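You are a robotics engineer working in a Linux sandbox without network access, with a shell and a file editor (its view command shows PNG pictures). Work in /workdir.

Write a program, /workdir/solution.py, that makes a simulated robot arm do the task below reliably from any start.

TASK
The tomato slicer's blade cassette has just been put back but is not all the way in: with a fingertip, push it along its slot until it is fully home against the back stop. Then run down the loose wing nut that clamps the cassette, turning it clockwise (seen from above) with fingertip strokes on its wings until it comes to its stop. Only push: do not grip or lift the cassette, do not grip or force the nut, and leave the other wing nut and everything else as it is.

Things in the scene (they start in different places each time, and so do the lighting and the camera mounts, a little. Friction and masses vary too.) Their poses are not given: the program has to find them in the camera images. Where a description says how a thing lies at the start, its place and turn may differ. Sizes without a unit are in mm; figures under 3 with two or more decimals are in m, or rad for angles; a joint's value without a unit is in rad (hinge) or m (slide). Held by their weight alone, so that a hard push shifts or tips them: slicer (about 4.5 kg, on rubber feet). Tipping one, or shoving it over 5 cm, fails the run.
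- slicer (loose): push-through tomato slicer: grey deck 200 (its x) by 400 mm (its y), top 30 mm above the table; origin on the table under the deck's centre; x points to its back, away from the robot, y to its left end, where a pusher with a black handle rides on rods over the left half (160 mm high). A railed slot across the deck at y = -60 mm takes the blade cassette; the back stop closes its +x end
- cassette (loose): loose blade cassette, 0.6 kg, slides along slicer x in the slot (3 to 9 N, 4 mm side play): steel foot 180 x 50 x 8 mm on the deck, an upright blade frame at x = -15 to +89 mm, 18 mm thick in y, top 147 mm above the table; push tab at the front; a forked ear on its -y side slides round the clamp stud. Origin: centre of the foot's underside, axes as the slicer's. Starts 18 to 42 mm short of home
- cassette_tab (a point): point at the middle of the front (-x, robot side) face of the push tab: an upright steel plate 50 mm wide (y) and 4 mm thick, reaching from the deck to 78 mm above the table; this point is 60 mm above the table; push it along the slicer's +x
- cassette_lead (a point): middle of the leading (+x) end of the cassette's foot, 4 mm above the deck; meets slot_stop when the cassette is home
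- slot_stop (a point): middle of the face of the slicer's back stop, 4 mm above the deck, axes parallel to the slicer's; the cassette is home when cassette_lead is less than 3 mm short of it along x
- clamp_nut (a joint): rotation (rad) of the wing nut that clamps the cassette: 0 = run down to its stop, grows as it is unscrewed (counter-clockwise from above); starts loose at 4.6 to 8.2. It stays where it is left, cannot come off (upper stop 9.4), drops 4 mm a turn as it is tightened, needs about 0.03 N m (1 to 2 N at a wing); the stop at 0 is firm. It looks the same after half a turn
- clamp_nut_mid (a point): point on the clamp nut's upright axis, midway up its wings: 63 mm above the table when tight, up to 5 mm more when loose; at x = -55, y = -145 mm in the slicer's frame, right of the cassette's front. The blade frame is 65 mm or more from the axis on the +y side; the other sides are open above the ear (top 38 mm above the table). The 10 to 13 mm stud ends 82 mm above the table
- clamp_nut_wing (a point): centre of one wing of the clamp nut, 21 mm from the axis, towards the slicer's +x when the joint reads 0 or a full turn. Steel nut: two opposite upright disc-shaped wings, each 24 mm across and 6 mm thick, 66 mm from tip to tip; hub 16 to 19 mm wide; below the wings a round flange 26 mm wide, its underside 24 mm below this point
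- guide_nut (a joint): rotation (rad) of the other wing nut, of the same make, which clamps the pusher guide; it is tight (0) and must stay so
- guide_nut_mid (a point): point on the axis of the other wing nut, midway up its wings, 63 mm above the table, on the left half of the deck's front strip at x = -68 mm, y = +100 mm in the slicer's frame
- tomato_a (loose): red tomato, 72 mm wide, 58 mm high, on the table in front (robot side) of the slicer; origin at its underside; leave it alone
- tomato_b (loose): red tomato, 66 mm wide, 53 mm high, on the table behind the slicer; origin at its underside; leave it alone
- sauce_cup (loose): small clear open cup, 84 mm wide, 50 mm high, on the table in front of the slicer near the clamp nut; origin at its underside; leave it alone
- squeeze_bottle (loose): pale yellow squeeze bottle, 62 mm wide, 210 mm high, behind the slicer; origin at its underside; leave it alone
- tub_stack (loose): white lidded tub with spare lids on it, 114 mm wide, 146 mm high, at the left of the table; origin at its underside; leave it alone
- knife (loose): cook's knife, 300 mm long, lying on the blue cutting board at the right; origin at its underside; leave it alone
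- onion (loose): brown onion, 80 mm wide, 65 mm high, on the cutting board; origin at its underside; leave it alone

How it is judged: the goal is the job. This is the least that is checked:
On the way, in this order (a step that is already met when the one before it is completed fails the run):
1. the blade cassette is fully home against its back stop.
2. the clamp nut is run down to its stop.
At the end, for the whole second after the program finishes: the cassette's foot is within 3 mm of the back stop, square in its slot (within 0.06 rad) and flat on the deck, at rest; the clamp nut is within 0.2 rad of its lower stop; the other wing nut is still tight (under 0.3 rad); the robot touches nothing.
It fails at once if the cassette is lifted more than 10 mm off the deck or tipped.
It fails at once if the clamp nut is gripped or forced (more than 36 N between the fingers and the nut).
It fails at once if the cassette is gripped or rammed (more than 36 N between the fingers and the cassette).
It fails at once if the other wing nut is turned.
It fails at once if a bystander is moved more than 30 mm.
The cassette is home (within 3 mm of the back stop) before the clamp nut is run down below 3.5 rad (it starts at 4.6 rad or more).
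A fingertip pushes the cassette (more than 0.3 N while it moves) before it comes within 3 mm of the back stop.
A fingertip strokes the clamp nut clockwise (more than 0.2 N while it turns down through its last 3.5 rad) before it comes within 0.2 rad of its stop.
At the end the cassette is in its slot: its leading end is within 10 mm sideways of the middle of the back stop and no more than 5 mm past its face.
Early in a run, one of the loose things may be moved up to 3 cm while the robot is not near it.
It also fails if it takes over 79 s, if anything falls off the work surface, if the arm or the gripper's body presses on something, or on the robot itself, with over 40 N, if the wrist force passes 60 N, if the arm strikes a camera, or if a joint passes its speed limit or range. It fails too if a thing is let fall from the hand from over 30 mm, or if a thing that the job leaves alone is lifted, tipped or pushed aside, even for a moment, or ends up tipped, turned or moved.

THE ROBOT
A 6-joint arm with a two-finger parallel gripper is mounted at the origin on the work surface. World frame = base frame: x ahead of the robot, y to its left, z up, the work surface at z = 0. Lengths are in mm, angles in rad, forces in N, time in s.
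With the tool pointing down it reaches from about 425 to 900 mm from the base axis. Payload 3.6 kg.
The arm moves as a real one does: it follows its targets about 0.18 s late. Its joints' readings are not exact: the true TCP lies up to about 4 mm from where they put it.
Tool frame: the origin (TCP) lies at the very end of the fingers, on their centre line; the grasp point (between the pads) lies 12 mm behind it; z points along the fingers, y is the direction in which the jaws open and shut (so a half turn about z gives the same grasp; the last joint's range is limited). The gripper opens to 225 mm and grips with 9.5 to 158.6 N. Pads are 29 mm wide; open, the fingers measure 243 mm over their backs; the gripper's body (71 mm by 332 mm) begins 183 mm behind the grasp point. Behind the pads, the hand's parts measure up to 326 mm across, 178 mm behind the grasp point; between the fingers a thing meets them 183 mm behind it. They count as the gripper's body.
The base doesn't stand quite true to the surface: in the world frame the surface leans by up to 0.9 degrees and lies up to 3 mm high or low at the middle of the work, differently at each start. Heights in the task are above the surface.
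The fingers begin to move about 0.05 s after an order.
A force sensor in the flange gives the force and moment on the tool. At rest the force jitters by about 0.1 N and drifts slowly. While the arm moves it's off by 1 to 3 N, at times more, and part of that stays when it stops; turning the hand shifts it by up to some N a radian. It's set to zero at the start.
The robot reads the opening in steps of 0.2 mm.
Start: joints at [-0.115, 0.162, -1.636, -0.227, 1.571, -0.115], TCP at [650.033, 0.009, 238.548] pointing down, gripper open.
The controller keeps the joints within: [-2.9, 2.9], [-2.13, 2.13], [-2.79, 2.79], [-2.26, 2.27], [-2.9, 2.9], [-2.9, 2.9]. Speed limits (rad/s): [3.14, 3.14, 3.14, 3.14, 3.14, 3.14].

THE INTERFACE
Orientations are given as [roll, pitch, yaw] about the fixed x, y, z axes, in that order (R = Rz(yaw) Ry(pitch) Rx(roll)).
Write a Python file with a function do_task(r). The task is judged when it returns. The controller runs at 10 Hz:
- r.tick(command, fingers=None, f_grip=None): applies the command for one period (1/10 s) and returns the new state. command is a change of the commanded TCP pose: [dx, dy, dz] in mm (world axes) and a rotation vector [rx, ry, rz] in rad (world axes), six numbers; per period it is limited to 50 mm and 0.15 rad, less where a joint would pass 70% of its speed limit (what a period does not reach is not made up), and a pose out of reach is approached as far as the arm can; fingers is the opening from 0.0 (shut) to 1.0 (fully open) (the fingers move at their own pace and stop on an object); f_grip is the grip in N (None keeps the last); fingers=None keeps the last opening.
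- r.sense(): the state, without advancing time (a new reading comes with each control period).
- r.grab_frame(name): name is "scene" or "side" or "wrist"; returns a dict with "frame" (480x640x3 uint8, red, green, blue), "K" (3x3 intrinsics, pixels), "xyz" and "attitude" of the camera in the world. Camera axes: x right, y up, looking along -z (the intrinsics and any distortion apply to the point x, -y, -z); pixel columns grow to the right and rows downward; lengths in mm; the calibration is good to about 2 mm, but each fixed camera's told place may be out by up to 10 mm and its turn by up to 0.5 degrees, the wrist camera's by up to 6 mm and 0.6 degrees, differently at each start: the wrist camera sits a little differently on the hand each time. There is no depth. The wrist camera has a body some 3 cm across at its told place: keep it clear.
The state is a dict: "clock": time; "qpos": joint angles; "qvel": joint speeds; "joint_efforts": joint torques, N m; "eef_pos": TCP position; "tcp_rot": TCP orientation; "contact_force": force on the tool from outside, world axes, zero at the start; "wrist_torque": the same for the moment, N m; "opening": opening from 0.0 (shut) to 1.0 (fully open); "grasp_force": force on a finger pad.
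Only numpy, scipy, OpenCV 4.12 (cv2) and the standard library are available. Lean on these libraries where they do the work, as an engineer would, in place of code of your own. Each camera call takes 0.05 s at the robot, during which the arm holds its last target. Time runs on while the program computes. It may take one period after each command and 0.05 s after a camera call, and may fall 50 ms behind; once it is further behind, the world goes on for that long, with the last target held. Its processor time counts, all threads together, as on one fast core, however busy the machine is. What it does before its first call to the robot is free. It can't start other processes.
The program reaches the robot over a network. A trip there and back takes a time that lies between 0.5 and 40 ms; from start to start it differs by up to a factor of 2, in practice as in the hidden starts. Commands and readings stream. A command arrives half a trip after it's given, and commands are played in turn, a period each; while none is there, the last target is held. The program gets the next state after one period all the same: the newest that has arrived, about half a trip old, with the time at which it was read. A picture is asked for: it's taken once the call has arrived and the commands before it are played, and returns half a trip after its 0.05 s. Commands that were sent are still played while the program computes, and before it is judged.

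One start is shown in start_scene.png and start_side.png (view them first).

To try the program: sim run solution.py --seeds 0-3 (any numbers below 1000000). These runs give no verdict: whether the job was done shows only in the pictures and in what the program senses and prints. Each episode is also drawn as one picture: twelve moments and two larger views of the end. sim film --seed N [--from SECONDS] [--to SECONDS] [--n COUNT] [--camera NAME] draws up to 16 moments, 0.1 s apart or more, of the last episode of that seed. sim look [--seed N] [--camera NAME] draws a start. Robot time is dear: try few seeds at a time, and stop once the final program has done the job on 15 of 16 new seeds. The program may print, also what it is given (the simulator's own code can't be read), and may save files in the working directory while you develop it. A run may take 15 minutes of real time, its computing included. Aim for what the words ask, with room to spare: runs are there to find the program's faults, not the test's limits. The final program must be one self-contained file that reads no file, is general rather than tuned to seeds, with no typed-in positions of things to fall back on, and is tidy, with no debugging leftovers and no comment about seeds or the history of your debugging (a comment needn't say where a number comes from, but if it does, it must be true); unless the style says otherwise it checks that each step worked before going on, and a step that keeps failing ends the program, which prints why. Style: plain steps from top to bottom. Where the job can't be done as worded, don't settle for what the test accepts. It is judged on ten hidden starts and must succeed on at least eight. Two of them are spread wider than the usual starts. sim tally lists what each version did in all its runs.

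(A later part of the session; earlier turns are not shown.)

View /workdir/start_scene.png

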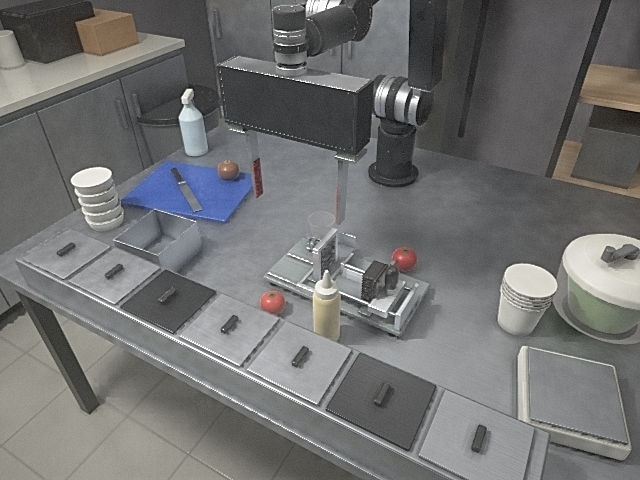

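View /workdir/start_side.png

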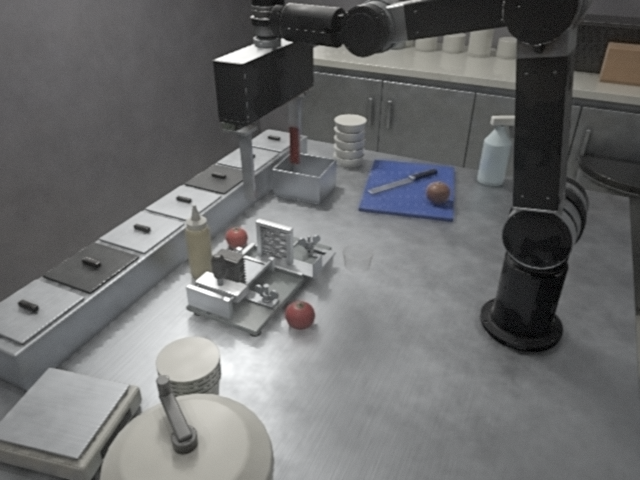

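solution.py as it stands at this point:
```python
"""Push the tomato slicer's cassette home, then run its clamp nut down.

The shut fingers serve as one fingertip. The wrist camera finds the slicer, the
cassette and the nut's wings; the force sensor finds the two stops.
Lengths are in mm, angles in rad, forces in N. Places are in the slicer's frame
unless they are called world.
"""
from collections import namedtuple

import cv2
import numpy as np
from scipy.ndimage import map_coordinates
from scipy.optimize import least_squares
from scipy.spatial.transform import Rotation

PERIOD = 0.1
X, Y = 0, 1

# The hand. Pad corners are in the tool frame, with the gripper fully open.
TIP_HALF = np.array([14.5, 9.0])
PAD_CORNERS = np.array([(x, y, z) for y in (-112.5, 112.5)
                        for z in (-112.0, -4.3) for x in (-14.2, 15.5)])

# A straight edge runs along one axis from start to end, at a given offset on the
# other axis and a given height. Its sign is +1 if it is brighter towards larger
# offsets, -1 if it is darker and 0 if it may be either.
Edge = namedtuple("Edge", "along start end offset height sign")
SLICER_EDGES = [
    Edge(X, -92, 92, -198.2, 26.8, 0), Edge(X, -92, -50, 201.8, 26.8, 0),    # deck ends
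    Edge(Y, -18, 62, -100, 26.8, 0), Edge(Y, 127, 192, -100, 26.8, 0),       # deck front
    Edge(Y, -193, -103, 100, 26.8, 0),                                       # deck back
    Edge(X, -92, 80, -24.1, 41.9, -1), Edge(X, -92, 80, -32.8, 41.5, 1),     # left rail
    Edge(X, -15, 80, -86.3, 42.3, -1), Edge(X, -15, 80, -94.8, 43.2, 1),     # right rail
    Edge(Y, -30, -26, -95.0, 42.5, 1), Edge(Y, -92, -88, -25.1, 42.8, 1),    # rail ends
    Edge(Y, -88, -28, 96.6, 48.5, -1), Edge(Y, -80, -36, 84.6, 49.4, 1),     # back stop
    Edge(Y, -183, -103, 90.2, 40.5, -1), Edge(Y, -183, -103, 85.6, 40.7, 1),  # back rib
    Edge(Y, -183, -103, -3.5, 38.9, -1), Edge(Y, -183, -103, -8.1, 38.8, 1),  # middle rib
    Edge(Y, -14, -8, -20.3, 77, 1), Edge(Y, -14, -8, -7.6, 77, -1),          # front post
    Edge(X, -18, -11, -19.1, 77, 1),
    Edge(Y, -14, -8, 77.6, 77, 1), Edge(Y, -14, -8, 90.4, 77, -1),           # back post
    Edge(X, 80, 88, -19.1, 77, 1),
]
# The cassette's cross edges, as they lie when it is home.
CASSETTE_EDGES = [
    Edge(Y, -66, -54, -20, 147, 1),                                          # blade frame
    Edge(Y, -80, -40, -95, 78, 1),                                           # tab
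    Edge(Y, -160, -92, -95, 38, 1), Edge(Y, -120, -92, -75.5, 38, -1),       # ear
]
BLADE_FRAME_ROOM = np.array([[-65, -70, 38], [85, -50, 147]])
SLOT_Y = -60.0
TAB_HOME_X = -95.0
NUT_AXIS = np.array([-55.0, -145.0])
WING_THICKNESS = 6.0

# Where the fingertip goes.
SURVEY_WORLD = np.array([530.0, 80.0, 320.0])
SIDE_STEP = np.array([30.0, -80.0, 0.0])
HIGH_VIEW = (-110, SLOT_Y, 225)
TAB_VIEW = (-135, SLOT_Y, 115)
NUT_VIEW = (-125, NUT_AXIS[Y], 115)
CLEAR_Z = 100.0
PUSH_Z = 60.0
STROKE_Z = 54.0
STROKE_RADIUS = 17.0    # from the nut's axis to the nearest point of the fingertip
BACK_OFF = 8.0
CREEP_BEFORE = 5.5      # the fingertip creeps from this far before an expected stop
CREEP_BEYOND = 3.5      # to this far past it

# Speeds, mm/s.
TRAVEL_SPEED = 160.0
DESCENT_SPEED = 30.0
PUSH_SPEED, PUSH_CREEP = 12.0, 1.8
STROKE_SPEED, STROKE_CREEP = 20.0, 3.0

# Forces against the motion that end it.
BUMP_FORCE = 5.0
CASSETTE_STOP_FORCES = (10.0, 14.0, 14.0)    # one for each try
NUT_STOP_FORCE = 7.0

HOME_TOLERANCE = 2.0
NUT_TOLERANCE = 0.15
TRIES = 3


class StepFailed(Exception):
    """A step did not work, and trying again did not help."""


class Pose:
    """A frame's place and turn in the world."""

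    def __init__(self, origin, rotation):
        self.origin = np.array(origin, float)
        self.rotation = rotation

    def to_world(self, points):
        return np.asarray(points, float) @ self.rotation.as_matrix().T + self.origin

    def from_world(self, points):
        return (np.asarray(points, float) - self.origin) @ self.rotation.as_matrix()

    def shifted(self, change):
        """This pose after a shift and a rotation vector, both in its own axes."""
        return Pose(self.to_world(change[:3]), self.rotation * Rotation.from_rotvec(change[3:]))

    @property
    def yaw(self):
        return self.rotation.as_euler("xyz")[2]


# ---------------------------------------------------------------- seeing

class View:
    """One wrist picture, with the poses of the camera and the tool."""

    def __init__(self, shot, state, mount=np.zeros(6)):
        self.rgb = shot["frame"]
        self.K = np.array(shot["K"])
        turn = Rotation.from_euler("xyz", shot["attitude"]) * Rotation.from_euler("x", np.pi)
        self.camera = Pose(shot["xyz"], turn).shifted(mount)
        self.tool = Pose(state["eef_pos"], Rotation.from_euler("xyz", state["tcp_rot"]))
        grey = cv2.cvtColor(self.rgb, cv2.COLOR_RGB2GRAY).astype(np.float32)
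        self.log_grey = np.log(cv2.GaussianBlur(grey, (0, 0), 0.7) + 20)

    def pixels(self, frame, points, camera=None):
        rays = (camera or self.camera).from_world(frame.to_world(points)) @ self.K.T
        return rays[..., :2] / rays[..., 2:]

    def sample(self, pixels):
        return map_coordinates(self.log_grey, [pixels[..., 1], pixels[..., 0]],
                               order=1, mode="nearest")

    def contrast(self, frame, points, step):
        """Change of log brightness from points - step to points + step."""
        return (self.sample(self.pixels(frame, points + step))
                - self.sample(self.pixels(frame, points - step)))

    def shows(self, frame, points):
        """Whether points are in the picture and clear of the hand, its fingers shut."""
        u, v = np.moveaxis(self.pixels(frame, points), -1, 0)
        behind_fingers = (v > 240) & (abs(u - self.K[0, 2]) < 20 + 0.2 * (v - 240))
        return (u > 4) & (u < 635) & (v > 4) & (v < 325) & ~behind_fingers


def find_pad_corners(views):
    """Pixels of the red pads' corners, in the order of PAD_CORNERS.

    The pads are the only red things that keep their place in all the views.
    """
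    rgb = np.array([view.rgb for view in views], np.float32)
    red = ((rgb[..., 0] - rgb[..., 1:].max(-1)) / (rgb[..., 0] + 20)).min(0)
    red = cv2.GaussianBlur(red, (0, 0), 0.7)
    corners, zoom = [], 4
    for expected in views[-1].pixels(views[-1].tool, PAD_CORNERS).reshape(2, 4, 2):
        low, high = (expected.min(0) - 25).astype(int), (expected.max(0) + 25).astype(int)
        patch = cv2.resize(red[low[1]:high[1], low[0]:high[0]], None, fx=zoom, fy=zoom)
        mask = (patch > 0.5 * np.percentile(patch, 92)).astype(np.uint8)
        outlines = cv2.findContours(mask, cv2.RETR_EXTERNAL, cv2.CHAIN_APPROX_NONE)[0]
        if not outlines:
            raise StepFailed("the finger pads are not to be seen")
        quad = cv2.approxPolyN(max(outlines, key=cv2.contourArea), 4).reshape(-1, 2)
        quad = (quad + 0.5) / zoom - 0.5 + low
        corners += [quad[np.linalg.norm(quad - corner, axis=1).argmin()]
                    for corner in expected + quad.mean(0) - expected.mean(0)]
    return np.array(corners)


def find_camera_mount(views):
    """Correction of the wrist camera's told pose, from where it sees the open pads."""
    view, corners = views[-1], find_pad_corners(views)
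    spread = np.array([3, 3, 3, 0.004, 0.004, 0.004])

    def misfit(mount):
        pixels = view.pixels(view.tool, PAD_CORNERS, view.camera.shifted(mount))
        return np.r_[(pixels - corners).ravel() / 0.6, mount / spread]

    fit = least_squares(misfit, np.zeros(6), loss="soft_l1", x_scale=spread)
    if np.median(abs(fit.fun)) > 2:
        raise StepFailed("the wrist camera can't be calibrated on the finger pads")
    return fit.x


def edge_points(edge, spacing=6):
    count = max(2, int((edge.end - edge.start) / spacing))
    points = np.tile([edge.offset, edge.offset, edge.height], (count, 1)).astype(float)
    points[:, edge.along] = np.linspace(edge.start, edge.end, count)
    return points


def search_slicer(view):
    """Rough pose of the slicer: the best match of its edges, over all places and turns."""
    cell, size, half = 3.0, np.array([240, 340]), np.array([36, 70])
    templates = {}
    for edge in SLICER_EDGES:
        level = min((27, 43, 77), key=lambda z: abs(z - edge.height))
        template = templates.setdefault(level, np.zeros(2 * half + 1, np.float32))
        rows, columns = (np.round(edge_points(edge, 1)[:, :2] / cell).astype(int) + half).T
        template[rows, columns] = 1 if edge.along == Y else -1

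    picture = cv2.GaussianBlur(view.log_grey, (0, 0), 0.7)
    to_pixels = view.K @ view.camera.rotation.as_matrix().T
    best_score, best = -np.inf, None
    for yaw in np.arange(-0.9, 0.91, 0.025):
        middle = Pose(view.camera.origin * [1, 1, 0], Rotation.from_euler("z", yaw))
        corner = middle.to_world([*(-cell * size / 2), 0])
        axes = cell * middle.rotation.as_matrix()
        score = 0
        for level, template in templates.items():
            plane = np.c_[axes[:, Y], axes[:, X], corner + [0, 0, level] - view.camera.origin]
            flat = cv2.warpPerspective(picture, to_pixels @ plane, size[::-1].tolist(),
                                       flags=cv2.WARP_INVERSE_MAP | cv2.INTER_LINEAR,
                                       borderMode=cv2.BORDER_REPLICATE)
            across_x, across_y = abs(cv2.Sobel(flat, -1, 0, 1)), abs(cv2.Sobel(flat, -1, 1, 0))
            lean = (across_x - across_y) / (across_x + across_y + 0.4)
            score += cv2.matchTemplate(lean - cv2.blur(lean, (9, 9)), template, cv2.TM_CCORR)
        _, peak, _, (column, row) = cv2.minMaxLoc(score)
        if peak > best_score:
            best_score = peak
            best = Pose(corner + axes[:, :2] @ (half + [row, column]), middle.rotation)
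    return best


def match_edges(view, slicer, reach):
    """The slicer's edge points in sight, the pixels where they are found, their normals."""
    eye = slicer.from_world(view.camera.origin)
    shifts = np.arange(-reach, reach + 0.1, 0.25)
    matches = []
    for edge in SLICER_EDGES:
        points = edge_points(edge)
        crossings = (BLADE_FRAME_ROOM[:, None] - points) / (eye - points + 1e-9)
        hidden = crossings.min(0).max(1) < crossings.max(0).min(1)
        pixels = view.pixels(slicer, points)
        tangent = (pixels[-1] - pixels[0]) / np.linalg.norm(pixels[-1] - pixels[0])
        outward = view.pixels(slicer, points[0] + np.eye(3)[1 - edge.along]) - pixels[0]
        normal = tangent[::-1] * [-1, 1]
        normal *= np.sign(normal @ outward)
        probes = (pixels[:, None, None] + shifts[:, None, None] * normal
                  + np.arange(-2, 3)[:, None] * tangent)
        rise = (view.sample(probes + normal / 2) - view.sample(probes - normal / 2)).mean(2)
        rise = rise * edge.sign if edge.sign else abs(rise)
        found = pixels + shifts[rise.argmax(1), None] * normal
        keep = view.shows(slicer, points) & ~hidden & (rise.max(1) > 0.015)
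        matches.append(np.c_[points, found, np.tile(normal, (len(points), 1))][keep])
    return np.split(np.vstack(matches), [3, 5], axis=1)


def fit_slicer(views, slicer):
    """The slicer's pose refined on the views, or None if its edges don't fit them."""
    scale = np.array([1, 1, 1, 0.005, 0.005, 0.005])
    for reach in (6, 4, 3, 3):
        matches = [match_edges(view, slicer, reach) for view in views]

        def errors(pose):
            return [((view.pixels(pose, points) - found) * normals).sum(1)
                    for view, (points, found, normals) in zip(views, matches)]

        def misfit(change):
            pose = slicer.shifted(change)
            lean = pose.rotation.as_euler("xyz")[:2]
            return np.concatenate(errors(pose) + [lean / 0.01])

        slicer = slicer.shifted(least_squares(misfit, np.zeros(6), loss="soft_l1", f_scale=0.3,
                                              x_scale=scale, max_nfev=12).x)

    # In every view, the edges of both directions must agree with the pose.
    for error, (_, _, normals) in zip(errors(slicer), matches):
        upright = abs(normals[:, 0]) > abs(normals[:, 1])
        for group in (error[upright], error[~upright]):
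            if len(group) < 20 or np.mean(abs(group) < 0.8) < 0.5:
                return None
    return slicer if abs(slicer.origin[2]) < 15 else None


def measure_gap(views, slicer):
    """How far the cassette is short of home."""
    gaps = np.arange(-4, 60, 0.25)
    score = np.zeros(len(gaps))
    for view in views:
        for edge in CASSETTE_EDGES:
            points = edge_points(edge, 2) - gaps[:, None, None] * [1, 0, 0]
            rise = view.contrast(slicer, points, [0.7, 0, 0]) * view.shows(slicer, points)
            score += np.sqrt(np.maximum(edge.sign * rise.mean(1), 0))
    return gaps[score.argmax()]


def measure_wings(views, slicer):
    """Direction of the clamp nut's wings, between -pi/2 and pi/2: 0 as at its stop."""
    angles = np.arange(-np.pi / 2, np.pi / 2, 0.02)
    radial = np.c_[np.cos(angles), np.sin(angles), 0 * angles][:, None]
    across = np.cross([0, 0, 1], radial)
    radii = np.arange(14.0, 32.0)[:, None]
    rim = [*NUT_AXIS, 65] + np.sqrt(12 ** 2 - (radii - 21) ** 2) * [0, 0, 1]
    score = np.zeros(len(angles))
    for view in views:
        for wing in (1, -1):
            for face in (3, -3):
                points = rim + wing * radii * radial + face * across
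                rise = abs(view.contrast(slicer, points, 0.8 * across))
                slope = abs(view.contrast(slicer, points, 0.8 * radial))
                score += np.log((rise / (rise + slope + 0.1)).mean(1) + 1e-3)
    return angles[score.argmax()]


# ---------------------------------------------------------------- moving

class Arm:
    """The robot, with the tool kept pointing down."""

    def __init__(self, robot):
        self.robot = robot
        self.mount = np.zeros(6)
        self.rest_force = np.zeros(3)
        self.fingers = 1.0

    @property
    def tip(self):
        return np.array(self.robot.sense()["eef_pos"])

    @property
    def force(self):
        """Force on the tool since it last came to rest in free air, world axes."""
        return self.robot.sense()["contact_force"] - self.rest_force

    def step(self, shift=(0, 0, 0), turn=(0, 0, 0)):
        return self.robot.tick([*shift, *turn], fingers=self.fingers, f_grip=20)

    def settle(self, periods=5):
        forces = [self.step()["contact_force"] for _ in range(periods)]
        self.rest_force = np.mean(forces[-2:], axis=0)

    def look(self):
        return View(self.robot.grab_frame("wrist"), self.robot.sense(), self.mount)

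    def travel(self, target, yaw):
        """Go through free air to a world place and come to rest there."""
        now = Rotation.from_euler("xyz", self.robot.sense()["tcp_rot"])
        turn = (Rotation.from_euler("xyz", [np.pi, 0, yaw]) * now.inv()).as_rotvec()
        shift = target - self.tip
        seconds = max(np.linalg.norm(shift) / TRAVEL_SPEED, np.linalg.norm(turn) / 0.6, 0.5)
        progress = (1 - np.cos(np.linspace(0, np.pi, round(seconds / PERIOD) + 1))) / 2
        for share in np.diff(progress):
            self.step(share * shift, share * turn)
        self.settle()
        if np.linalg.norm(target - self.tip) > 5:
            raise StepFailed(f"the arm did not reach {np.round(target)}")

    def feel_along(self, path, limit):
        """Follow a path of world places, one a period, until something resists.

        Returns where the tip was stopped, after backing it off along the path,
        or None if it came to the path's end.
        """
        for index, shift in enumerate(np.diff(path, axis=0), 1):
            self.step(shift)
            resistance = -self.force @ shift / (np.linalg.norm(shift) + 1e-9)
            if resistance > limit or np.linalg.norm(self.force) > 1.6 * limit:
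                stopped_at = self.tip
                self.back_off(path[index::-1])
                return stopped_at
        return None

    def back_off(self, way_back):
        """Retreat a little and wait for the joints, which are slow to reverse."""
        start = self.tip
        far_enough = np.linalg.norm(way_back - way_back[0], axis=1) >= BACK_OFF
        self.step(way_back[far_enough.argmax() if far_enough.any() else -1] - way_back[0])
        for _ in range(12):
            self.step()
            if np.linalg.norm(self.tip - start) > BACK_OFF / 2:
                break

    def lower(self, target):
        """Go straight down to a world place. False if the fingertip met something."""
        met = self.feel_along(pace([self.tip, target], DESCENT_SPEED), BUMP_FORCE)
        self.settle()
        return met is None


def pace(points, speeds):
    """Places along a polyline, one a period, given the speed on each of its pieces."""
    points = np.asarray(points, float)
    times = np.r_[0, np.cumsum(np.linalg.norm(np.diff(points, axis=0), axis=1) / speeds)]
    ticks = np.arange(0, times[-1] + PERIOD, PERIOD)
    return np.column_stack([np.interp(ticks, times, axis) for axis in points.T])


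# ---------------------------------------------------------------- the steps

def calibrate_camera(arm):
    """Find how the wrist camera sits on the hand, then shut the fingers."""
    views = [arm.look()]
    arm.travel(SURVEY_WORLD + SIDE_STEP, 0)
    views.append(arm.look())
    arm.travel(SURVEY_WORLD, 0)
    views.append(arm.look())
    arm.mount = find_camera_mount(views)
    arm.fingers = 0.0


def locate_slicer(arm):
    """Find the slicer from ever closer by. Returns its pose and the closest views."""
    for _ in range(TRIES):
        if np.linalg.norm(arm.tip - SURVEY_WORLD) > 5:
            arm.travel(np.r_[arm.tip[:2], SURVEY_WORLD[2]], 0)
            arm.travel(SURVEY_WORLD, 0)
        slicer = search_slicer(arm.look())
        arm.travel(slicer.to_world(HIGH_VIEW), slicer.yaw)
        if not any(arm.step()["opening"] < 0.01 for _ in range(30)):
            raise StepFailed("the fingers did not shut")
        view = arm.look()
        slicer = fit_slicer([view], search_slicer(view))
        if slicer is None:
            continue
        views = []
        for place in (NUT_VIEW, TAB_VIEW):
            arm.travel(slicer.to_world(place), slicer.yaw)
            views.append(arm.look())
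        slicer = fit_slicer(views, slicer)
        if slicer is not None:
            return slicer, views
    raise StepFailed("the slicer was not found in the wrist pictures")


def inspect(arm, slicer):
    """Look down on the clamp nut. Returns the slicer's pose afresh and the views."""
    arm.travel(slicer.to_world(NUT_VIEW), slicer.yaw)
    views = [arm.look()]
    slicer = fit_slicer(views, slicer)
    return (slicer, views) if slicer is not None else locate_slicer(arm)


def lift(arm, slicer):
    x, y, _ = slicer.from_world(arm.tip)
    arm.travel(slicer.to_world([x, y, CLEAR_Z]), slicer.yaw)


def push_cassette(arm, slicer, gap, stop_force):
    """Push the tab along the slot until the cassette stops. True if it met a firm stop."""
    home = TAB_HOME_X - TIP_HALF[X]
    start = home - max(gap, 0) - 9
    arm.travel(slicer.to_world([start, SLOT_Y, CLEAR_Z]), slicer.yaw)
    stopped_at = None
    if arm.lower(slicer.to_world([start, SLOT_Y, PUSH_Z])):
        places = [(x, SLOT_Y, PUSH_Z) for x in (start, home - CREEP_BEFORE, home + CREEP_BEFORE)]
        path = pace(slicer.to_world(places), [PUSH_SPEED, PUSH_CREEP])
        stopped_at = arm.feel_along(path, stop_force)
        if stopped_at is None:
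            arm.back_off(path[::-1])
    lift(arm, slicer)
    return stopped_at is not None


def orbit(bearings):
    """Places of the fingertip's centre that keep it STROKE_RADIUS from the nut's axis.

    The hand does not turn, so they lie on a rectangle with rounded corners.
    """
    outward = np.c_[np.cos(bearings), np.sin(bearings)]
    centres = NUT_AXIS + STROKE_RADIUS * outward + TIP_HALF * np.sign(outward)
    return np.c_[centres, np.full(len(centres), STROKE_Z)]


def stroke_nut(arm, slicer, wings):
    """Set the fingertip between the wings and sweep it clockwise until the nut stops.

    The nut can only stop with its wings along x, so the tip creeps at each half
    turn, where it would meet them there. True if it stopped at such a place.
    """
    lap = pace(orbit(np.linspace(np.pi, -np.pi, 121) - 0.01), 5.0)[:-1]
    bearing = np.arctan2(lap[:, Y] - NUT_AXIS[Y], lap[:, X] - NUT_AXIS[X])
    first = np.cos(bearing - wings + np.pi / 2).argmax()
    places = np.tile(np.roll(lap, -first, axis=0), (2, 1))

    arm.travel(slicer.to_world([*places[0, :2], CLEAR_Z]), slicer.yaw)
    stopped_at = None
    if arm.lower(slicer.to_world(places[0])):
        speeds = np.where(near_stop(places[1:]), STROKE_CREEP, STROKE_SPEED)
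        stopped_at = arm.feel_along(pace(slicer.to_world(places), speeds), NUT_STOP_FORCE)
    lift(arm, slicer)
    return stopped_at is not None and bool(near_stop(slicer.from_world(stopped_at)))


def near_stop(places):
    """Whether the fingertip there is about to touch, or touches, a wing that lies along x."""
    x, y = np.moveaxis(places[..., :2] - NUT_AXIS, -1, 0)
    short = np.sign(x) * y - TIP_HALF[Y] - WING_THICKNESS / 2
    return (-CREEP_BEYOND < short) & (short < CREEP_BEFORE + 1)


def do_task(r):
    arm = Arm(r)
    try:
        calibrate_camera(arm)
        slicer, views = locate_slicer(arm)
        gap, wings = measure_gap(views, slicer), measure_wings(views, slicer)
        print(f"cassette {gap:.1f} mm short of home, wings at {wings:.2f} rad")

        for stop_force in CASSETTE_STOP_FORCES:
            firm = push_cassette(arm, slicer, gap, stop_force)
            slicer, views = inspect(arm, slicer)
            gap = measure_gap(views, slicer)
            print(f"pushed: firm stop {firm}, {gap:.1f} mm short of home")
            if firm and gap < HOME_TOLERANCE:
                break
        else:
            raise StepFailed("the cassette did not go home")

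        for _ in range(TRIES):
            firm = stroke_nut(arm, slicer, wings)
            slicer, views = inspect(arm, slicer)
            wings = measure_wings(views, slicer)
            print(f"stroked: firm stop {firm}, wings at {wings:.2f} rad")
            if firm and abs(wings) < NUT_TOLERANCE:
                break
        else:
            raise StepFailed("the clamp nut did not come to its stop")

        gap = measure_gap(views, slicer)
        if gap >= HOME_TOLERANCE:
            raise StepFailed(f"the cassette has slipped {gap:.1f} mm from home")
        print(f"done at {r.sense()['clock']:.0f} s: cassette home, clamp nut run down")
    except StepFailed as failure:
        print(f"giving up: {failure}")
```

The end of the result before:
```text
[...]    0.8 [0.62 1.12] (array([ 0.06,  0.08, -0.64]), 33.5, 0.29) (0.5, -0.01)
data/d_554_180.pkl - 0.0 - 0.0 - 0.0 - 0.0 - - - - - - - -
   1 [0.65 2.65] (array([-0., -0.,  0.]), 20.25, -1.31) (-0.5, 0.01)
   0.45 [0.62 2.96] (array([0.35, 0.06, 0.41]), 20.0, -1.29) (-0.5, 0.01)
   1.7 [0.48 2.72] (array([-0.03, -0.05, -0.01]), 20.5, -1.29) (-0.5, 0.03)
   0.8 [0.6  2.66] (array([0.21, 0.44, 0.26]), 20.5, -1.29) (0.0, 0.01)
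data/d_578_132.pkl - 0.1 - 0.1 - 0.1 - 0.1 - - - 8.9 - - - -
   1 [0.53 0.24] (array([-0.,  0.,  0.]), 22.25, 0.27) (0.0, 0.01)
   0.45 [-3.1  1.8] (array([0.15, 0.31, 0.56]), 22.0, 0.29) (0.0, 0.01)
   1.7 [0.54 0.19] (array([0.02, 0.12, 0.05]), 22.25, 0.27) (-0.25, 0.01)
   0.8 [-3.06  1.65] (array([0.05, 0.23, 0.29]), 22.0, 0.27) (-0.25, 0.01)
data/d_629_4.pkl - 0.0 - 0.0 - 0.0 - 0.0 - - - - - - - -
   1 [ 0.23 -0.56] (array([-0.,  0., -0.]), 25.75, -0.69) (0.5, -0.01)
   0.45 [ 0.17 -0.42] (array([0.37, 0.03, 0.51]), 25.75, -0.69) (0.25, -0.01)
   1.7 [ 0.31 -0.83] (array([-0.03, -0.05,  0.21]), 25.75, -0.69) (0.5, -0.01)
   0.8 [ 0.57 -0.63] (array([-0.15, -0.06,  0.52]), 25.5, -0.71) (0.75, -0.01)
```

```bash
cd /workdir; cat > t4.py <<'E'
from solution import *
import pickle,glob
np.set_printoptions(suppress=True,linewidth=200,precision=2)
rng=np.random.default_rng(0)
for pk in sorted(glob.glob('data/d_*')):
    log,fr,P=pickle.load(open(pk,'rb')); q=Pose(P[1][0],Rotation.from_euler('xyz',P[1][1]))
    m=find_camera_mount([View(f,f['state']) for f in fr[:3]])
    for gain,noise in((1,0),(.4,4),(1.8,3)):
        o=[]
        for i in (5,6,7):
            f=fr[i]; f={**f,'frame':np.clip(f['frame']*gain+rng.normal(0,noise,(480,640,3)),0,255).astype('u1')}
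            v=View(f,f['state'],m); a=search_slicer(v); b=fit_slicer([v],a); o+=[q.from_world(a.origin)[:2],b and q.from_world(b.origin)]
        print(*o)
E
OMP_NUM_THREADS=1 python3 t4.py
```

```text
[0.62 1.07] [0.13 0.36 0.19] [-0.13  1.05] [-0.03 -0.17 -0.01] [1.1 0.5] [-0.25  0.38 -0.66]
[0.62 1.07] [0.18 0.42 0.02] [-0.13  1.05] [ 0.03 -0.1   0.1 ] [1.1 0.5] [-0.35  0.3  -0.52]
[0.62 1.07] [0.11 0.36 0.29] [-0.13  1.05] [-0.04 -0.15  0.04] [1.1 0.5] [ 0.01  0.49 -0.73]
[0.57 0.71] [0.35 0.02 0.78] [-0.11  0.66] [-0.21 -0.05 -0.51] [1.67 2.03] [ 0.24 -0.    0.82]
[0.57 0.71] [ 0.27 -0.01  0.67] [-0.11  0.66] [-0.14 -0.2  -0.97] [1.67 2.03] [0.42 0.08 0.67]
[0.57 0.71] [0.3  0.06 0.79] [-0.11  0.66] [-0.22 -0.01 -0.3 ] [1.67 2.03] [0.25 0.   0.84]
[  2.93 -12.97] [ -1.42 -13.77   0.18] [2.62 0.02] [-0.05 -0.19 -0.09] [0.92 1.57] [0.13 0.46 0.76]
[3.14 2.03] [-0.01  0.37 -0.17] [2.62 0.02] [ 0.06 -0.19  0.15] [0.92 1.57] [0.09 0.34 0.75]
[  2.93 -12.97] [ -0.9  -13.91  -1.83] [2.62 0.02] [-0.07 -0.22 -0.02] [0.92 1.57] [0.27 0.49 0.73]
[-4.05  1.48] [ 0.28  0.46 -0.19] [-3.03  1.8 ] [-0.3  -0.19  0.18] [-3.42  1.91] [ 0.11  0.46 -0.72]
[-4.05  1.48] [ 0.3   0.47 -0.21] [-3.03  1.8 ] [-0.22 -0.15  0.17] [-3.42  1.91] [ 0.09  0.47 -0.58]
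[-4.05  1.48] [ 0.22  0.27 -1.05] [-3.03  1.8 ] [-0.24 -0.14  0.21] [-3.42  1.91] [-0.05  0.34 -0.94]
```

```bash
cd /workdir; python3 - <<'E'
s=open('solution.py').read()
def rep(a,b):
    global s
    assert s.count(a)==1,a
    s=s.replace(a,b)
def between(a,b,new):
    global s
    i=s.index(a); j=s.index(b,i); s=s[:i]+new+s[j:]
rep("def match_edges(",'''def best_shift(views, slicer, edges, shifts):
    """The sideways shift at which a set of parallel edges shows most clearly."""
    score = np.zeros(len(shifts))
    for view in views:
        for edge in edges:
            sideways = np.eye(3)[1 - edge.along]
            points = edge_points(edge, 3) + shifts[:, None, None] * sideways
            rise = view.contrast(slicer, points, 0.7 * sideways) * view.shows(slicer, points)
            rise = rise.mean(1)
            score += np.sqrt(np.maximum(edge.sign * rise, 0) if edge.sign else abs(rise))
    return shifts[score.argmax()]


def align_slicer(views, slicer):
    """The pose slid along x and y so that no edge is mistaken for its neighbour."""
    for axis in (X, Y):
        edges = [edge for edge in SLICER_EDGES if edge.along != axis]
        shift = best_shift(views, slicer, edges, np.arange(-35, 35.1, 0.5))
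        slicer = slicer.shifted(shift * np.eye(6)[axis])
    return slicer


def match_edges(''')
between("    gaps = np.arange(-4","def measure_wings","    return -best_shift(views, slicer, CASSETTE_EDGES, np.arange(-60, 4, 0.25))\n\n\n")
rep("""    for reach in (6, 4, 3, 3):
""","""    for reach in (6, 4, 3, 3):
        if reach > 3:
            slicer = align_slicer(views, slicer)
""")
open('solution.py','w').write(s)
E
cat >> t4.py <<'E'
import time
for pk in sorted(glob.glob('data/d_*')):
    log,fr,P=pickle.load(open(pk,'rb')); q=Pose(P[1][0],Rotation.from_euler('xyz',P[1][1]))
    m=find_camera_mount([View(f,f['state']) for f in fr[:3]]); W=[View(f,f['state'],m) for f in fr]
    for ids in ([4],[5,6],[7],[8]):
        o=[];t=time.process_time()
        for k in range(14):
            d=np.r_[rng.uniform(-22,22,2),rng.uniform(-5,5),0,0,rng.uniform(-.025,.025)]
            r=fit_slicer([W[i] for i in ids],q.shifted(d)); o.append('-' if r is None else '%.1f'%np.linalg.norm(q.from_world(r.to_world([-75,-100,60]))-[-75,-100,60]))
        print(ids,*o,'cpu %.2f'%((time.process_time()-t)/14))
E
OMP_NUM_THREADS=1 python3 t4.py; OMP_NUM_THREADS=1 python3 t3.py
```

```text
[0.62 1.07] [0.12 0.36 0.19] [-0.13  1.05] [-0.04 -0.17  0.01] [1.1 0.5] [-0.28  0.4  -0.62]
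[0.62 1.07] [0.18 0.43 0.05] [-0.13  1.05] [ 0.05 -0.09  0.09] [1.1 0.5] [-0.37  0.32 -0.52]
[0.62 1.07] [0.12 0.36 0.29] [-0.13  1.05] [-0.02 -0.15  0.07] [1.1 0.5] [ 0.04  0.49 -0.87]
[0.57 0.71] [0.34 0.02 0.78] [-0.11  0.66] [-0.21 -0.06 -0.49] [1.67 2.03] [ 0.26 -0.01  0.83]
[0.57 0.71] [ 0.27 -0.01  0.69] [-0.11  0.66] [-0.11 -0.18 -1.  ] [1.67 2.03] [0.48 0.08 0.73]
[0.57 0.71] [0.27 0.04 0.77] [-0.11  0.66] [-0.22 -0.01 -0.36] [1.67 2.03] [ 0.25 -0.    0.84]
[  2.93 -12.97] [ 0.03  0.34 -0.02] [2.62 0.02] [-0.04 -0.18 -0.11] [0.92 1.57] [0.12 0.47 0.77]
[3.14 2.03] [0.02 0.46 0.36] [2.62 0.02] [ 0.07 -0.19  0.19] [0.92 1.57] [0.12 0.43 1.14]
[  2.93 -12.97] [ 0.01  0.37 -0.02] [2.62 0.02] [-0.09 -0.24 -0.03] [0.92 1.57] [0.21 0.5  0.66]
[-4.05  1.48] [ 0.3   0.46 -0.24] [-3.03  1.8 ] [-0.34 -0.2   0.21] [-3.42  1.91] [ 0.11  0.47 -0.66]
[-4.05  1.48] [ 0.33  0.47 -0.2 ] [-3.03  1.8 ] [-0.23 -0.15  0.2 ] [-3.42  1.91] [ 0.09  0.47 -0.56]
[-4.05  1.48] [ 0.18  0.27 -1.  ] [-3.03  1.8 ] [-0.25 -0.14  0.2 ] [-3.42  1.91] [-0.06  0.29 -1.23]
[4] 0.4 0.4 0.4 0.4 0.4 0.3 0.4 0.3 0.4 0.4 0.4 0.4 0.4 0.4 cpu 0.18
[5, 6] 0.0 0.0 0.0 0.0 0.0 0.0 0.0 0.0 0.0 0.0 0.0 0.0 0.0 0.0 cpu 0.37
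[7] 0.5 0.5 0.4 0.6 0.6 0.6 0.5 0.4 0.5 0.5 0.5 0.5 0.6 0.4 cpu 0.18
[8] 0.3 0.3 0.3 0.4 0.3 0.3 0.3 0.3 0.3 0.3 0.3 0.3 0.2 0.3 cpu 0.17
[4] 1.2 1.2 1.2 1.2 1.2 1.2 1.2 1.2 1.2 1.2 1.2 1.2 1.2 1.2 cpu 0.16
[5, 6] 0.0 0.0 0.0 0.0 0.0 0.0 0.0 0.0 0.0 0.0 0.0 0.0 0.0 0.0 cpu 0.26
[7] 0.4 0.4 0.4 0.4 0.4 0.4 0.4 0.4 0.4 0.4 0.4 0.4 0.4 0.4 cpu 0.14
[8] 0.3 0.3 0.5 0.4 0.4 0.5 0.4 0.5 0.5 0.5 0.4 0.4 0.4 0.4 cpu 0.16
[4] 0.7 0.7 0.7 0.7 0.7 0.7 0.7 0.7 0.7 0.7 0.7 0.7 0.7 0.7 cpu 0.13
[5, 6] 0.1 0.0 0.1 0.1 0.1 0.1 0.1 0.1 0.1 0.0 0.1 0.0 0.0 0.1 cpu 0.30
[7] 0.3 0.3 0.3 0.3 0.3 0.3 0.4 0.3 0.3 0.3 0.3 0.4 0.3 0.4 cpu 0.12
[8] 0.3 0.3 0.3 0.3 0.3 0.3 0.4 0.3 0.3 0.3 0.4 0.3 0.3 0.3 cpu 0.13
[4] 0.8 0.8 0.7 0.8 0.8 0.7 0.8 0.7 0.8 0.8 0.8 0.8 0.8 0.7 cpu 0.16
[5, 6] 0.1 0.0 0.0 0.0 0.0 0.0 0.0 0.0 0.0 0.0 0.1 0.0 0.0 0.0 cpu 0.29
[7] 0.9 0.9 0.9 0.9 0.9 0.9 0.9 0.9 0.9 0.9 0.9 0.9 0.9 0.9 cpu 0.16
[8] 0.8 0.9 0.9 0.9 0.9 0.9 0.9 0.9 0.9 0.9 0.9 0.9 0.9 0.9 cpu 0.16
data/d_522_245.pkl - 0.0 - 0.0 - 0.0 - 0.0 - 0.0 - 0.0 - 0.0 - 0.0
   1 [0.42 1.01] (array([0.  , 0.  , 0.04]), 33.75, 0.31) (0.25, 0.01)
   0.45 [1.16 3.67] (array([ 0.  ,  0.52, -0.02]), 33.75, 0.31) (0.25, 0.01)
   1.7 [0.54 1.03] (array([-0.01,  0.2 , -0.2 ]), 33.75, 0.31) (0.25, 0.01)
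   0.8 [0.62 1.12] (array([ 0.05,  0.07, -0.62]), 33.5, 0.29) (0.5, -0.01)
data/d_554_180.pkl - 0.0 - 0.0 - 0.0 - 0.0 - 0.0 - 0.0 - 0.0 - 0.0
   1 [0.65 2.65] (array([-0.  ,  0.  , -0.01]), 20.25, -1.31) (-0.5, 0.01)
   0.45 [0.62 2.96] (array([0.35, 0.06, 0.36]), 20.0, -1.29) (-0.5, 0.03)
   1.7 [0.48 2.72] (array([-0.01, -0.04,  0.01]), 20.5, -1.31) (-0.5, 0.03)
   0.8 [0.6  2.66] (array([0.19, 0.43, 0.22]), 20.5, -1.29) (-0.0, 0.01)
data/d_578_132.pkl - 0.1 - 0.1 - 0.1 - 0.1 - 0.1 - 0.1 - 0.1 - 0.1
   1 [0.53 0.24] (array([0.02, 0.01, 0.13]), 22.25, 0.27) (-0.25, 0.01)
   0.45 [-3.1  1.8] (array([0.17, 0.29, 0.29]), 22.0, 0.29) (-0.25, 0.01)
   1.7 [0.54 0.19] (array([0.03, 0.12, 0.03]), 22.25, 0.27) (-0.25, 0.01)
   0.8 [-3.06  1.65] (array([0.06, 0.2 , 0.24]), 22.0, 0.27) (-0.25, 0.01)
data/d_629_4.pkl - 0.0 - 0.0 - 0.0 - 0.0 - 0.0 - 0.0 - 0.0 - 0.0
   1 [ 0.23 -0.56] (array([ 0., -0., -0.]), 25.75, -0.69) (0.5, -0.01)
   0.45 [ 0.17 -0.42] (array([0.36, 0.03, 0.53]), 25.75, -0.69) (0.25, -0.01)
   1.7 [ 0.31 -0.83] (array([-0.04, -0.05,  0.19]), 25.75, -0.69) (0.5, -0.01)
   0.8 [ 0.57 -0.63] (array([-0.14, -0.07,  0.53]), 25.5, -0.71) (0.5, -0.01)
```

```bash
cd /workdir; sed -n '52,85p;225,600p' solution.py; sim run solution.py --seeds 100-105
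```

```text
NUT_AXIS = np.array([-55.0, -145.0])
WING_THICKNESS = 6.0

# Where the fingertip goes.
SURVEY_WORLD = np.array([530.0, 80.0, 320.0])
SIDE_STEP = np.array([30.0, -80.0, 0.0])
HIGH_VIEW = (-110, SLOT_Y, 225)
TAB_VIEW = (-135, SLOT_Y, 115)
NUT_VIEW = (-125, NUT_AXIS[Y], 115)
CLEAR_Z = 100.0
PUSH_Z = 60.0
STROKE_Z = 54.0
STROKE_RADIUS = 17.0    # from the nut's axis to the nearest point of the fingertip
BACK_OFF = 8.0
CREEP_BEFORE = 5.5      # the fingertip creeps from this far before an expected stop
CREEP_BEYOND = 3.5      # to this far past it

# Speeds, mm/s.
TRAVEL_SPEED = 160.0
DESCENT_SPEED = 30.0
PUSH_SPEED, PUSH_CREEP = 12.0, 1.8
STROKE_SPEED, STROKE_CREEP = 20.0, 3.0

# Forces against the motion that end it.
BUMP_FORCE = 5.0
CASSETTE_STOP_FORCES = (10.0, 14.0, 14.0)    # one for each try
NUT_STOP_FORCE = 7.0

HOME_TOLERANCE = 2.0
NUT_TOLERANCE = 0.15
TRIES = 3


class StepFailed(Exception):
    score = np.zeros(len(shifts))
    for view in views:
        for edge in edges:
            sideways = np.eye(3)[1 - edge.along]
            points = edge_points(edge, 3) + shifts[:, None, None] * sideways
            rise = view.contrast(slicer, points, 0.7 * sideways) * view.shows(slicer, points)
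            rise = rise.mean(1)
            score += np.sqrt(np.maximum(edge.sign * rise, 0) if edge.sign else abs(rise))
    return shifts[score.argmax()]


def align_slicer(views, slicer):
    """The pose slid along x and y so that no edge is mistaken for its neighbour."""
    for axis in (X, Y):
        edges = [edge for edge in SLICER_EDGES if edge.along != axis]
        shift = best_shift(views, slicer, edges, np.arange(-35, 35.1, 0.5))
        slicer = slicer.shifted(shift * np.eye(6)[axis])
    return slicer


def match_edges(view, slicer, reach):
    """The slicer's edge points in sight, the pixels where they are found, their normals."""
    eye = slicer.from_world(view.camera.origin)
    shifts = np.arange(-reach, reach + 0.1, 0.25)
    matches = []
    for edge in SLICER_EDGES:
        points = edge_points(edge)
        crossings = (BLADE_FRAME_ROOM[:, None] - points) / (eye - points + 1e-9)
        hidden = crossings.min(0).max(1) < crossings.max(0).min(1)
        pixels = view.pixels(slicer, points)
        tangent = (pixels[-1] - pixels[0]) / np.linalg.norm(pixels[-1] - pixels[0])
        outward = view.pixels(slicer, points[0] + np.eye(3)[1 - edge.along]) - pixels[0]
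        normal = tangent[::-1] * [-1, 1]
        normal *= np.sign(normal @ outward)
        probes = (pixels[:, None, None] + shifts[:, None, None] * normal
                  + np.arange(-2, 3)[:, None] * tangent)
        rise = (view.sample(probes + normal / 2) - view.sample(probes - normal / 2)).mean(2)
        rise = rise * edge.sign if edge.sign else abs(rise)
        found = pixels + shifts[rise.argmax(1), None] * normal
        keep = view.shows(slicer, points) & ~hidden & (rise.max(1) > 0.015)
        matches.append(np.c_[points, found, np.tile(normal, (len(points), 1))][keep])
    return np.split(np.vstack(matches), [3, 5], axis=1)


def fit_slicer(views, slicer):
    """The slicer's pose refined on the views, or None if its edges don't fit them."""
    scale = np.array([1, 1, 1, 0.005, 0.005, 0.005])
    for reach in (6, 4, 3, 3):
        if reach > 3:
            slicer = align_slicer(views, slicer)
        matches = [match_edges(view, slicer, reach) for view in views]

        def errors(pose):
            return [((view.pixels(pose, points) - found) * normals).sum(1)
                    for view, (points, found, normals) in zip(views, matches)]

        def misfit(change):
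            pose = slicer.shifted(change)
            lean = pose.rotation.as_euler("xyz")[:2]
            return np.concatenate(errors(pose) + [lean / 0.01])

        slicer = slicer.shifted(least_squares(misfit, np.zeros(6), loss="soft_l1", f_scale=0.3,
                                              x_scale=scale, max_nfev=12).x)

    # In every view, the edges of both directions must agree with the pose.
    for error, (_, _, normals) in zip(errors(slicer), matches):
        upright = abs(normals[:, 0]) > abs(normals[:, 1])
        for group in (error[upright], error[~upright]):
            if len(group) < 20 or np.mean(abs(group) < 0.8) < 0.5:
                return None
    return slicer if abs(slicer.origin[2]) < 15 else None


def measure_gap(views, slicer):
    """How far the cassette is short of home."""
    return -best_shift(views, slicer, CASSETTE_EDGES, np.arange(-60, 4, 0.25))


def measure_wings(views, slicer):
    """Direction of the clamp nut's wings, between -pi/2 and pi/2: 0 as at its stop."""
    angles = np.arange(-np.pi / 2, np.pi / 2, 0.02)
    radial = np.c_[np.cos(angles), np.sin(angles), 0 * angles][:, None]
    across = np.cross([0, 0, 1], radial)
    radii = np.arange(14.0, 32.0)[:, None]
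    rim = [*NUT_AXIS, 65] + np.sqrt(12 ** 2 - (radii - 21) ** 2) * [0, 0, 1]
    score = np.zeros(len(angles))
    for view in views:
        for wing in (1, -1):
            for face in (3, -3):
                points = rim + wing * radii * radial + face * across
                rise = abs(view.contrast(slicer, points, 0.8 * across))
                slope = abs(view.contrast(slicer, points, 0.8 * radial))
                score += np.log((rise / (rise + slope + 0.1)).mean(1) + 1e-3)
    return angles[score.argmax()]


# ---------------------------------------------------------------- moving

class Arm:
    """The robot, with the tool kept pointing down."""

    def __init__(self, robot):
        self.robot = robot
        self.mount = np.zeros(6)
        self.rest_force = np.zeros(3)
        self.fingers = 1.0

    @property
    def tip(self):
        return np.array(self.robot.sense()["eef_pos"])

    @property
    def force(self):
        """Force on the tool since it last came to rest in free air, world axes."""
        return self.robot.sense()["contact_force"] - self.rest_force

    def step(self, shift=(0, 0, 0), turn=(0, 0, 0)):
        return self.robot.tick([*shift, *turn], fingers=self.fingers, f_grip=20)

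    def settle(self, periods=5):
        forces = [self.step()["contact_force"] for _ in range(periods)]
        self.rest_force = np.mean(forces[-2:], axis=0)

    def look(self):
        return View(self.robot.grab_frame("wrist"), self.robot.sense(), self.mount)

    def travel(self, target, yaw):
        """Go through free air to a world place and come to rest there."""
        now = Rotation.from_euler("xyz", self.robot.sense()["tcp_rot"])
        turn = (Rotation.from_euler("xyz", [np.pi, 0, yaw]) * now.inv()).as_rotvec()
        shift = target - self.tip
        seconds = max(np.linalg.norm(shift) / TRAVEL_SPEED, np.linalg.norm(turn) / 0.6, 0.5)
        progress = (1 - np.cos(np.linspace(0, np.pi, round(seconds / PERIOD) + 1))) / 2
        for share in np.diff(progress):
            self.step(share * shift, share * turn)
        self.settle()
        if np.linalg.norm(target - self.tip) > 5:
            raise StepFailed(f"the arm did not reach {np.round(target)}")

    def feel_along(self, path, limit):
        """Follow a path of world places, one a period, until something resists.

        Returns where the tip was stopped, after backing it off along the path,
        or None if it came to the path's end.
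        """
        for index, shift in enumerate(np.diff(path, axis=0), 1):
            self.step(shift)
            resistance = -self.force @ shift / (np.linalg.norm(shift) + 1e-9)
            if resistance > limit or np.linalg.norm(self.force) > 1.6 * limit:
                stopped_at = self.tip
                self.back_off(path[index::-1])
                return stopped_at
        return None

    def back_off(self, way_back):
        """Retreat a little and wait for the joints, which are slow to reverse."""
        start = self.tip
        far_enough = np.linalg.norm(way_back - way_back[0], axis=1) >= BACK_OFF
        self.step(way_back[far_enough.argmax() if far_enough.any() else -1] - way_back[0])
        for _ in range(12):
            self.step()
            if np.linalg.norm(self.tip - start) > BACK_OFF / 2:
                break

    def lower(self, target):
        """Go straight down to a world place. False if the fingertip met something."""
        met = self.feel_along(pace([self.tip, target], DESCENT_SPEED), BUMP_FORCE)
        self.settle()
        return met is None


def pace(points, speeds):
    """Places along a polyline, one a period, given the speed on each of its pieces."""
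    points = np.asarray(points, float)
    times = np.r_[0, np.cumsum(np.linalg.norm(np.diff(points, axis=0), axis=1) / speeds)]
    ticks = np.arange(0, times[-1] + PERIOD, PERIOD)
    return np.column_stack([np.interp(ticks, times, axis) for axis in points.T])


# ---------------------------------------------------------------- the steps

def calibrate_camera(arm):
    """Find how the wrist camera sits on the hand, then shut the fingers."""
    views = [arm.look()]
    arm.travel(SURVEY_WORLD + SIDE_STEP, 0)
    views.append(arm.look())
    arm.travel(SURVEY_WORLD, 0)
    views.append(arm.look())
    arm.mount = find_camera_mount(views)
    arm.fingers = 0.0


def locate_slicer(arm):
    """Find the slicer from ever closer by. Returns its pose and the closest views."""
    for _ in range(TRIES):
        if np.linalg.norm(arm.tip - SURVEY_WORLD) > 5:
            arm.travel(np.r_[arm.tip[:2], SURVEY_WORLD[2]], 0)
            arm.travel(SURVEY_WORLD, 0)
        slicer = search_slicer(arm.look())
        arm.travel(slicer.to_world(HIGH_VIEW), slicer.yaw)
        if not any(arm.step()["opening"] < 0.01 for _ in range(30)):
            raise StepFailed("the fingers did not shut")
        view = arm.look()
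        slicer = fit_slicer([view], search_slicer(view))
        if slicer is None:
            continue
        views = []
        for place in (NUT_VIEW, TAB_VIEW):
            arm.travel(slicer.to_world(place), slicer.yaw)
            views.append(arm.look())
        slicer = fit_slicer(views, slicer)
        if slicer is not None:
            return slicer, views
    raise StepFailed("the slicer was not found in the wrist pictures")


def inspect(arm, slicer):
    """Look down on the clamp nut. Returns the slicer's pose afresh and the views."""
    arm.travel(slicer.to_world(NUT_VIEW), slicer.yaw)
    views = [arm.look()]
    slicer = fit_slicer(views, slicer)
    return (slicer, views) if slicer is not None else locate_slicer(arm)


def lift(arm, slicer):
    x, y, _ = slicer.from_world(arm.tip)
    arm.travel(slicer.to_world([x, y, CLEAR_Z]), slicer.yaw)


def push_cassette(arm, slicer, gap, stop_force):
    """Push the tab along the slot until the cassette stops. True if it met a firm stop."""
    home = TAB_HOME_X - TIP_HALF[X]
    start = home - max(gap, 0) - 9
    arm.travel(slicer.to_world([start, SLOT_Y, CLEAR_Z]), slicer.yaw)
    stopped_at = None
    if arm.lower(slicer.to_world([start, SLOT_Y, PUSH_Z])):
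        places = [(x, SLOT_Y, PUSH_Z) for x in (start, home - CREEP_BEFORE, home + CREEP_BEFORE)]
        path = pace(slicer.to_world(places), [PUSH_SPEED, PUSH_CREEP])
        stopped_at = arm.feel_along(path, stop_force)
        if stopped_at is None:
            arm.back_off(path[::-1])
    lift(arm, slicer)
    return stopped_at is not None


def orbit(bearings):
    """Places of the fingertip's centre that keep it STROKE_RADIUS from the nut's axis.

    The hand does not turn, so they lie on a rectangle with rounded corners.
    """
    outward = np.c_[np.cos(bearings), np.sin(bearings)]
    centres = NUT_AXIS + STROKE_RADIUS * outward + TIP_HALF * np.sign(outward)
    return np.c_[centres, np.full(len(centres), STROKE_Z)]


def stroke_nut(arm, slicer, wings):
    """Set the fingertip between the wings and sweep it clockwise until the nut stops.

    The nut can only stop with its wings along x, so the tip creeps at each half
    turn, where it would meet them there. True if it stopped at such a place.
    """
    lap = pace(orbit(np.linspace(np.pi, -np.pi, 121) - 0.01), 5.0)[:-1]
    bearing = np.arctan2(lap[:, Y] - NUT_AXIS[Y], lap[:, X] - NUT_AXIS[X])
    first = np.cos(bearing - wings + np.pi / 2).argmax()
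    places = np.tile(np.roll(lap, -first, axis=0), (2, 1))

    arm.travel(slicer.to_world([*places[0, :2], CLEAR_Z]), slicer.yaw)
    stopped_at = None
    if arm.lower(slicer.to_world(places[0])):
        speeds = np.where(near_stop(places[1:]), STROKE_CREEP, STROKE_SPEED)
        stopped_at = arm.feel_along(pace(slicer.to_world(places), speeds), NUT_STOP_FORCE)
    lift(arm, slicer)
    return stopped_at is not None and bool(near_stop(slicer.from_world(stopped_at)))


def near_stop(places):
    """Whether the fingertip there is about to touch, or touches, a wing that lies along x."""
    x, y = np.moveaxis(places[..., :2] - NUT_AXIS, -1, 0)
    short = np.sign(x) * y - TIP_HALF[Y] - WING_THICKNESS / 2
    return (-CREEP_BEYOND < short) & (short < CREEP_BEFORE + 1)


def do_task(r):
    arm = Arm(r)
    try:
        calibrate_camera(arm)
        slicer, views = locate_slicer(arm)
        gap, wings = measure_gap(views, slicer), measure_wings(views, slicer)
        print(f"cassette {gap:.1f} mm short of home, wings at {wings:.2f} rad")

        for stop_force in CASSETTE_STOP_FORCES:
            firm = push_cassette(arm, slicer, gap, stop_force)
            slicer, views = inspect(arm, slicer)
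            gap = measure_gap(views, slicer)
            print(f"pushed: firm stop {firm}, {gap:.1f} mm short of home")
            if firm and gap < HOME_TOLERANCE:
                break
        else:
            raise StepFailed("the cassette did not go home")

        for _ in range(TRIES):
            firm = stroke_nut(arm, slicer, wings)
            slicer, views = inspect(arm, slicer)
            wings = measure_wings(views, slicer)
            print(f"stroked: firm stop {firm}, wings at {wings:.2f} rad")
            if firm and abs(wings) < NUT_TOLERANCE:
                break
        else:
            raise StepFailed("the clamp nut did not come to its stop")

        gap = measure_gap(views, slicer)
        if gap >= HOME_TOLERANCE:
            raise StepFailed(f"the cassette has slipped {gap:.1f} mm from home")
        print(f"done at {r.sense()['clock']:.0f} s: cassette home, clamp nut run down")
    except StepFailed as failure:
        print(f"giving up: {failure}")
seed 100: ran (19.55 s, 0.99 s of it while the program computed)
  peaks (forces smoothed over 0.04 s; joint_speed as a share of its limit): {'wrist_N': 18.97, 'joint_speed': 0.2}
  printed:
    cassette 18.2 mm short of home, wings at 0.79 rad
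    giving up: the arm did not reach [401. 134. 101.]
seed 101: ran (50.08 s, 1.0 s of it while the program computed)
  peaks (forces smoothed over 0.04 s; joint_speed as a share of its limit): {'wrist_N': 19.04, 'joint_speed': 0.2}
  printed:
    cassette 33.5 mm short of home, wings at -1.35 rad
    pushed: firm stop True, -0.5 mm short of home
    stroked: firm stop True, wings at -0.01 rad
    done at 49 s: cassette home, clamp nut run down
seed 102: ran (51.16 s, 1.32 s of it while the program computed)
  peaks (forces smoothed over 0.04 s; joint_speed as a share of its limit): {'wrist_N': 17.4, 'joint_speed': 0.19}
  printed:
    cassette 24.2 mm short of home, wings at -1.25 rad
    pushed: firm stop True, -0.5 mm short of home
    stroked: firm stop True, wings at 0.01 rad
    done at 50 s: cassette home, clamp nut run down
seed 103: ran (47.76 s, 1.18 s of it while the program computed)
  peaks (forces smoothed over 0.04 s; joint_speed as a share of its limit): {'wrist_N': 16.15, 'joint_speed': 0.22}
  printed:
    cassette 21.0 mm short of home, wings at 0.85 rad
    pushed: firm stop True, 0.2 mm short of home
    stroked: firm stop True, wings at -0.01 rad
    done at 46 s: cassette home, clamp nut run down
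seed 104: ran (48.49 s, 1.16 s of it while the program computed)
  peaks (forces smoothed over 0.04 s; joint_speed as a share of its limit): {'wrist_N': 15.73, 'joint_speed': 0.22}
  printed:
    cassette 31.5 mm short of home, wings at 0.65 rad
    pushed: firm stop True, -0.8 mm short of home
    stroked: firm stop True, wings at -0.01 rad
    done at 47 s: cassette home, clamp nut run down
seed 105: ran (48.22 s, 1.16 s of it while the program computed)
  peaks (forces smoothed over 0.04 s; joint_speed as a share of its limit): {'wrist_N': 18.52, 'joint_speed': 0.23}
  printed:
    cassette 31.2 mm short of home, wings at 0.53 rad
    pushed: firm stop True, -0.2 mm short of home
    stroked: firm stop True, wings at -0.01 rad
    done at 47 s: cassette home, clamp nut run down
seed 100 drawn, picture: /workdir/pics/film_17_100.png
seed 101 drawn, picture: /workdir/pics/film_17_101.png
seed 102 drawn, picture: /workdir/pics/film_17_102.png
seed 103 drawn, picture: /workdir/pics/film_17_103.png
seed 104 drawn, picture: /workdir/pics/film_17_104.png
seed 105 drawn, picture: /workdir/pics/film_17_105.png
6 run
```

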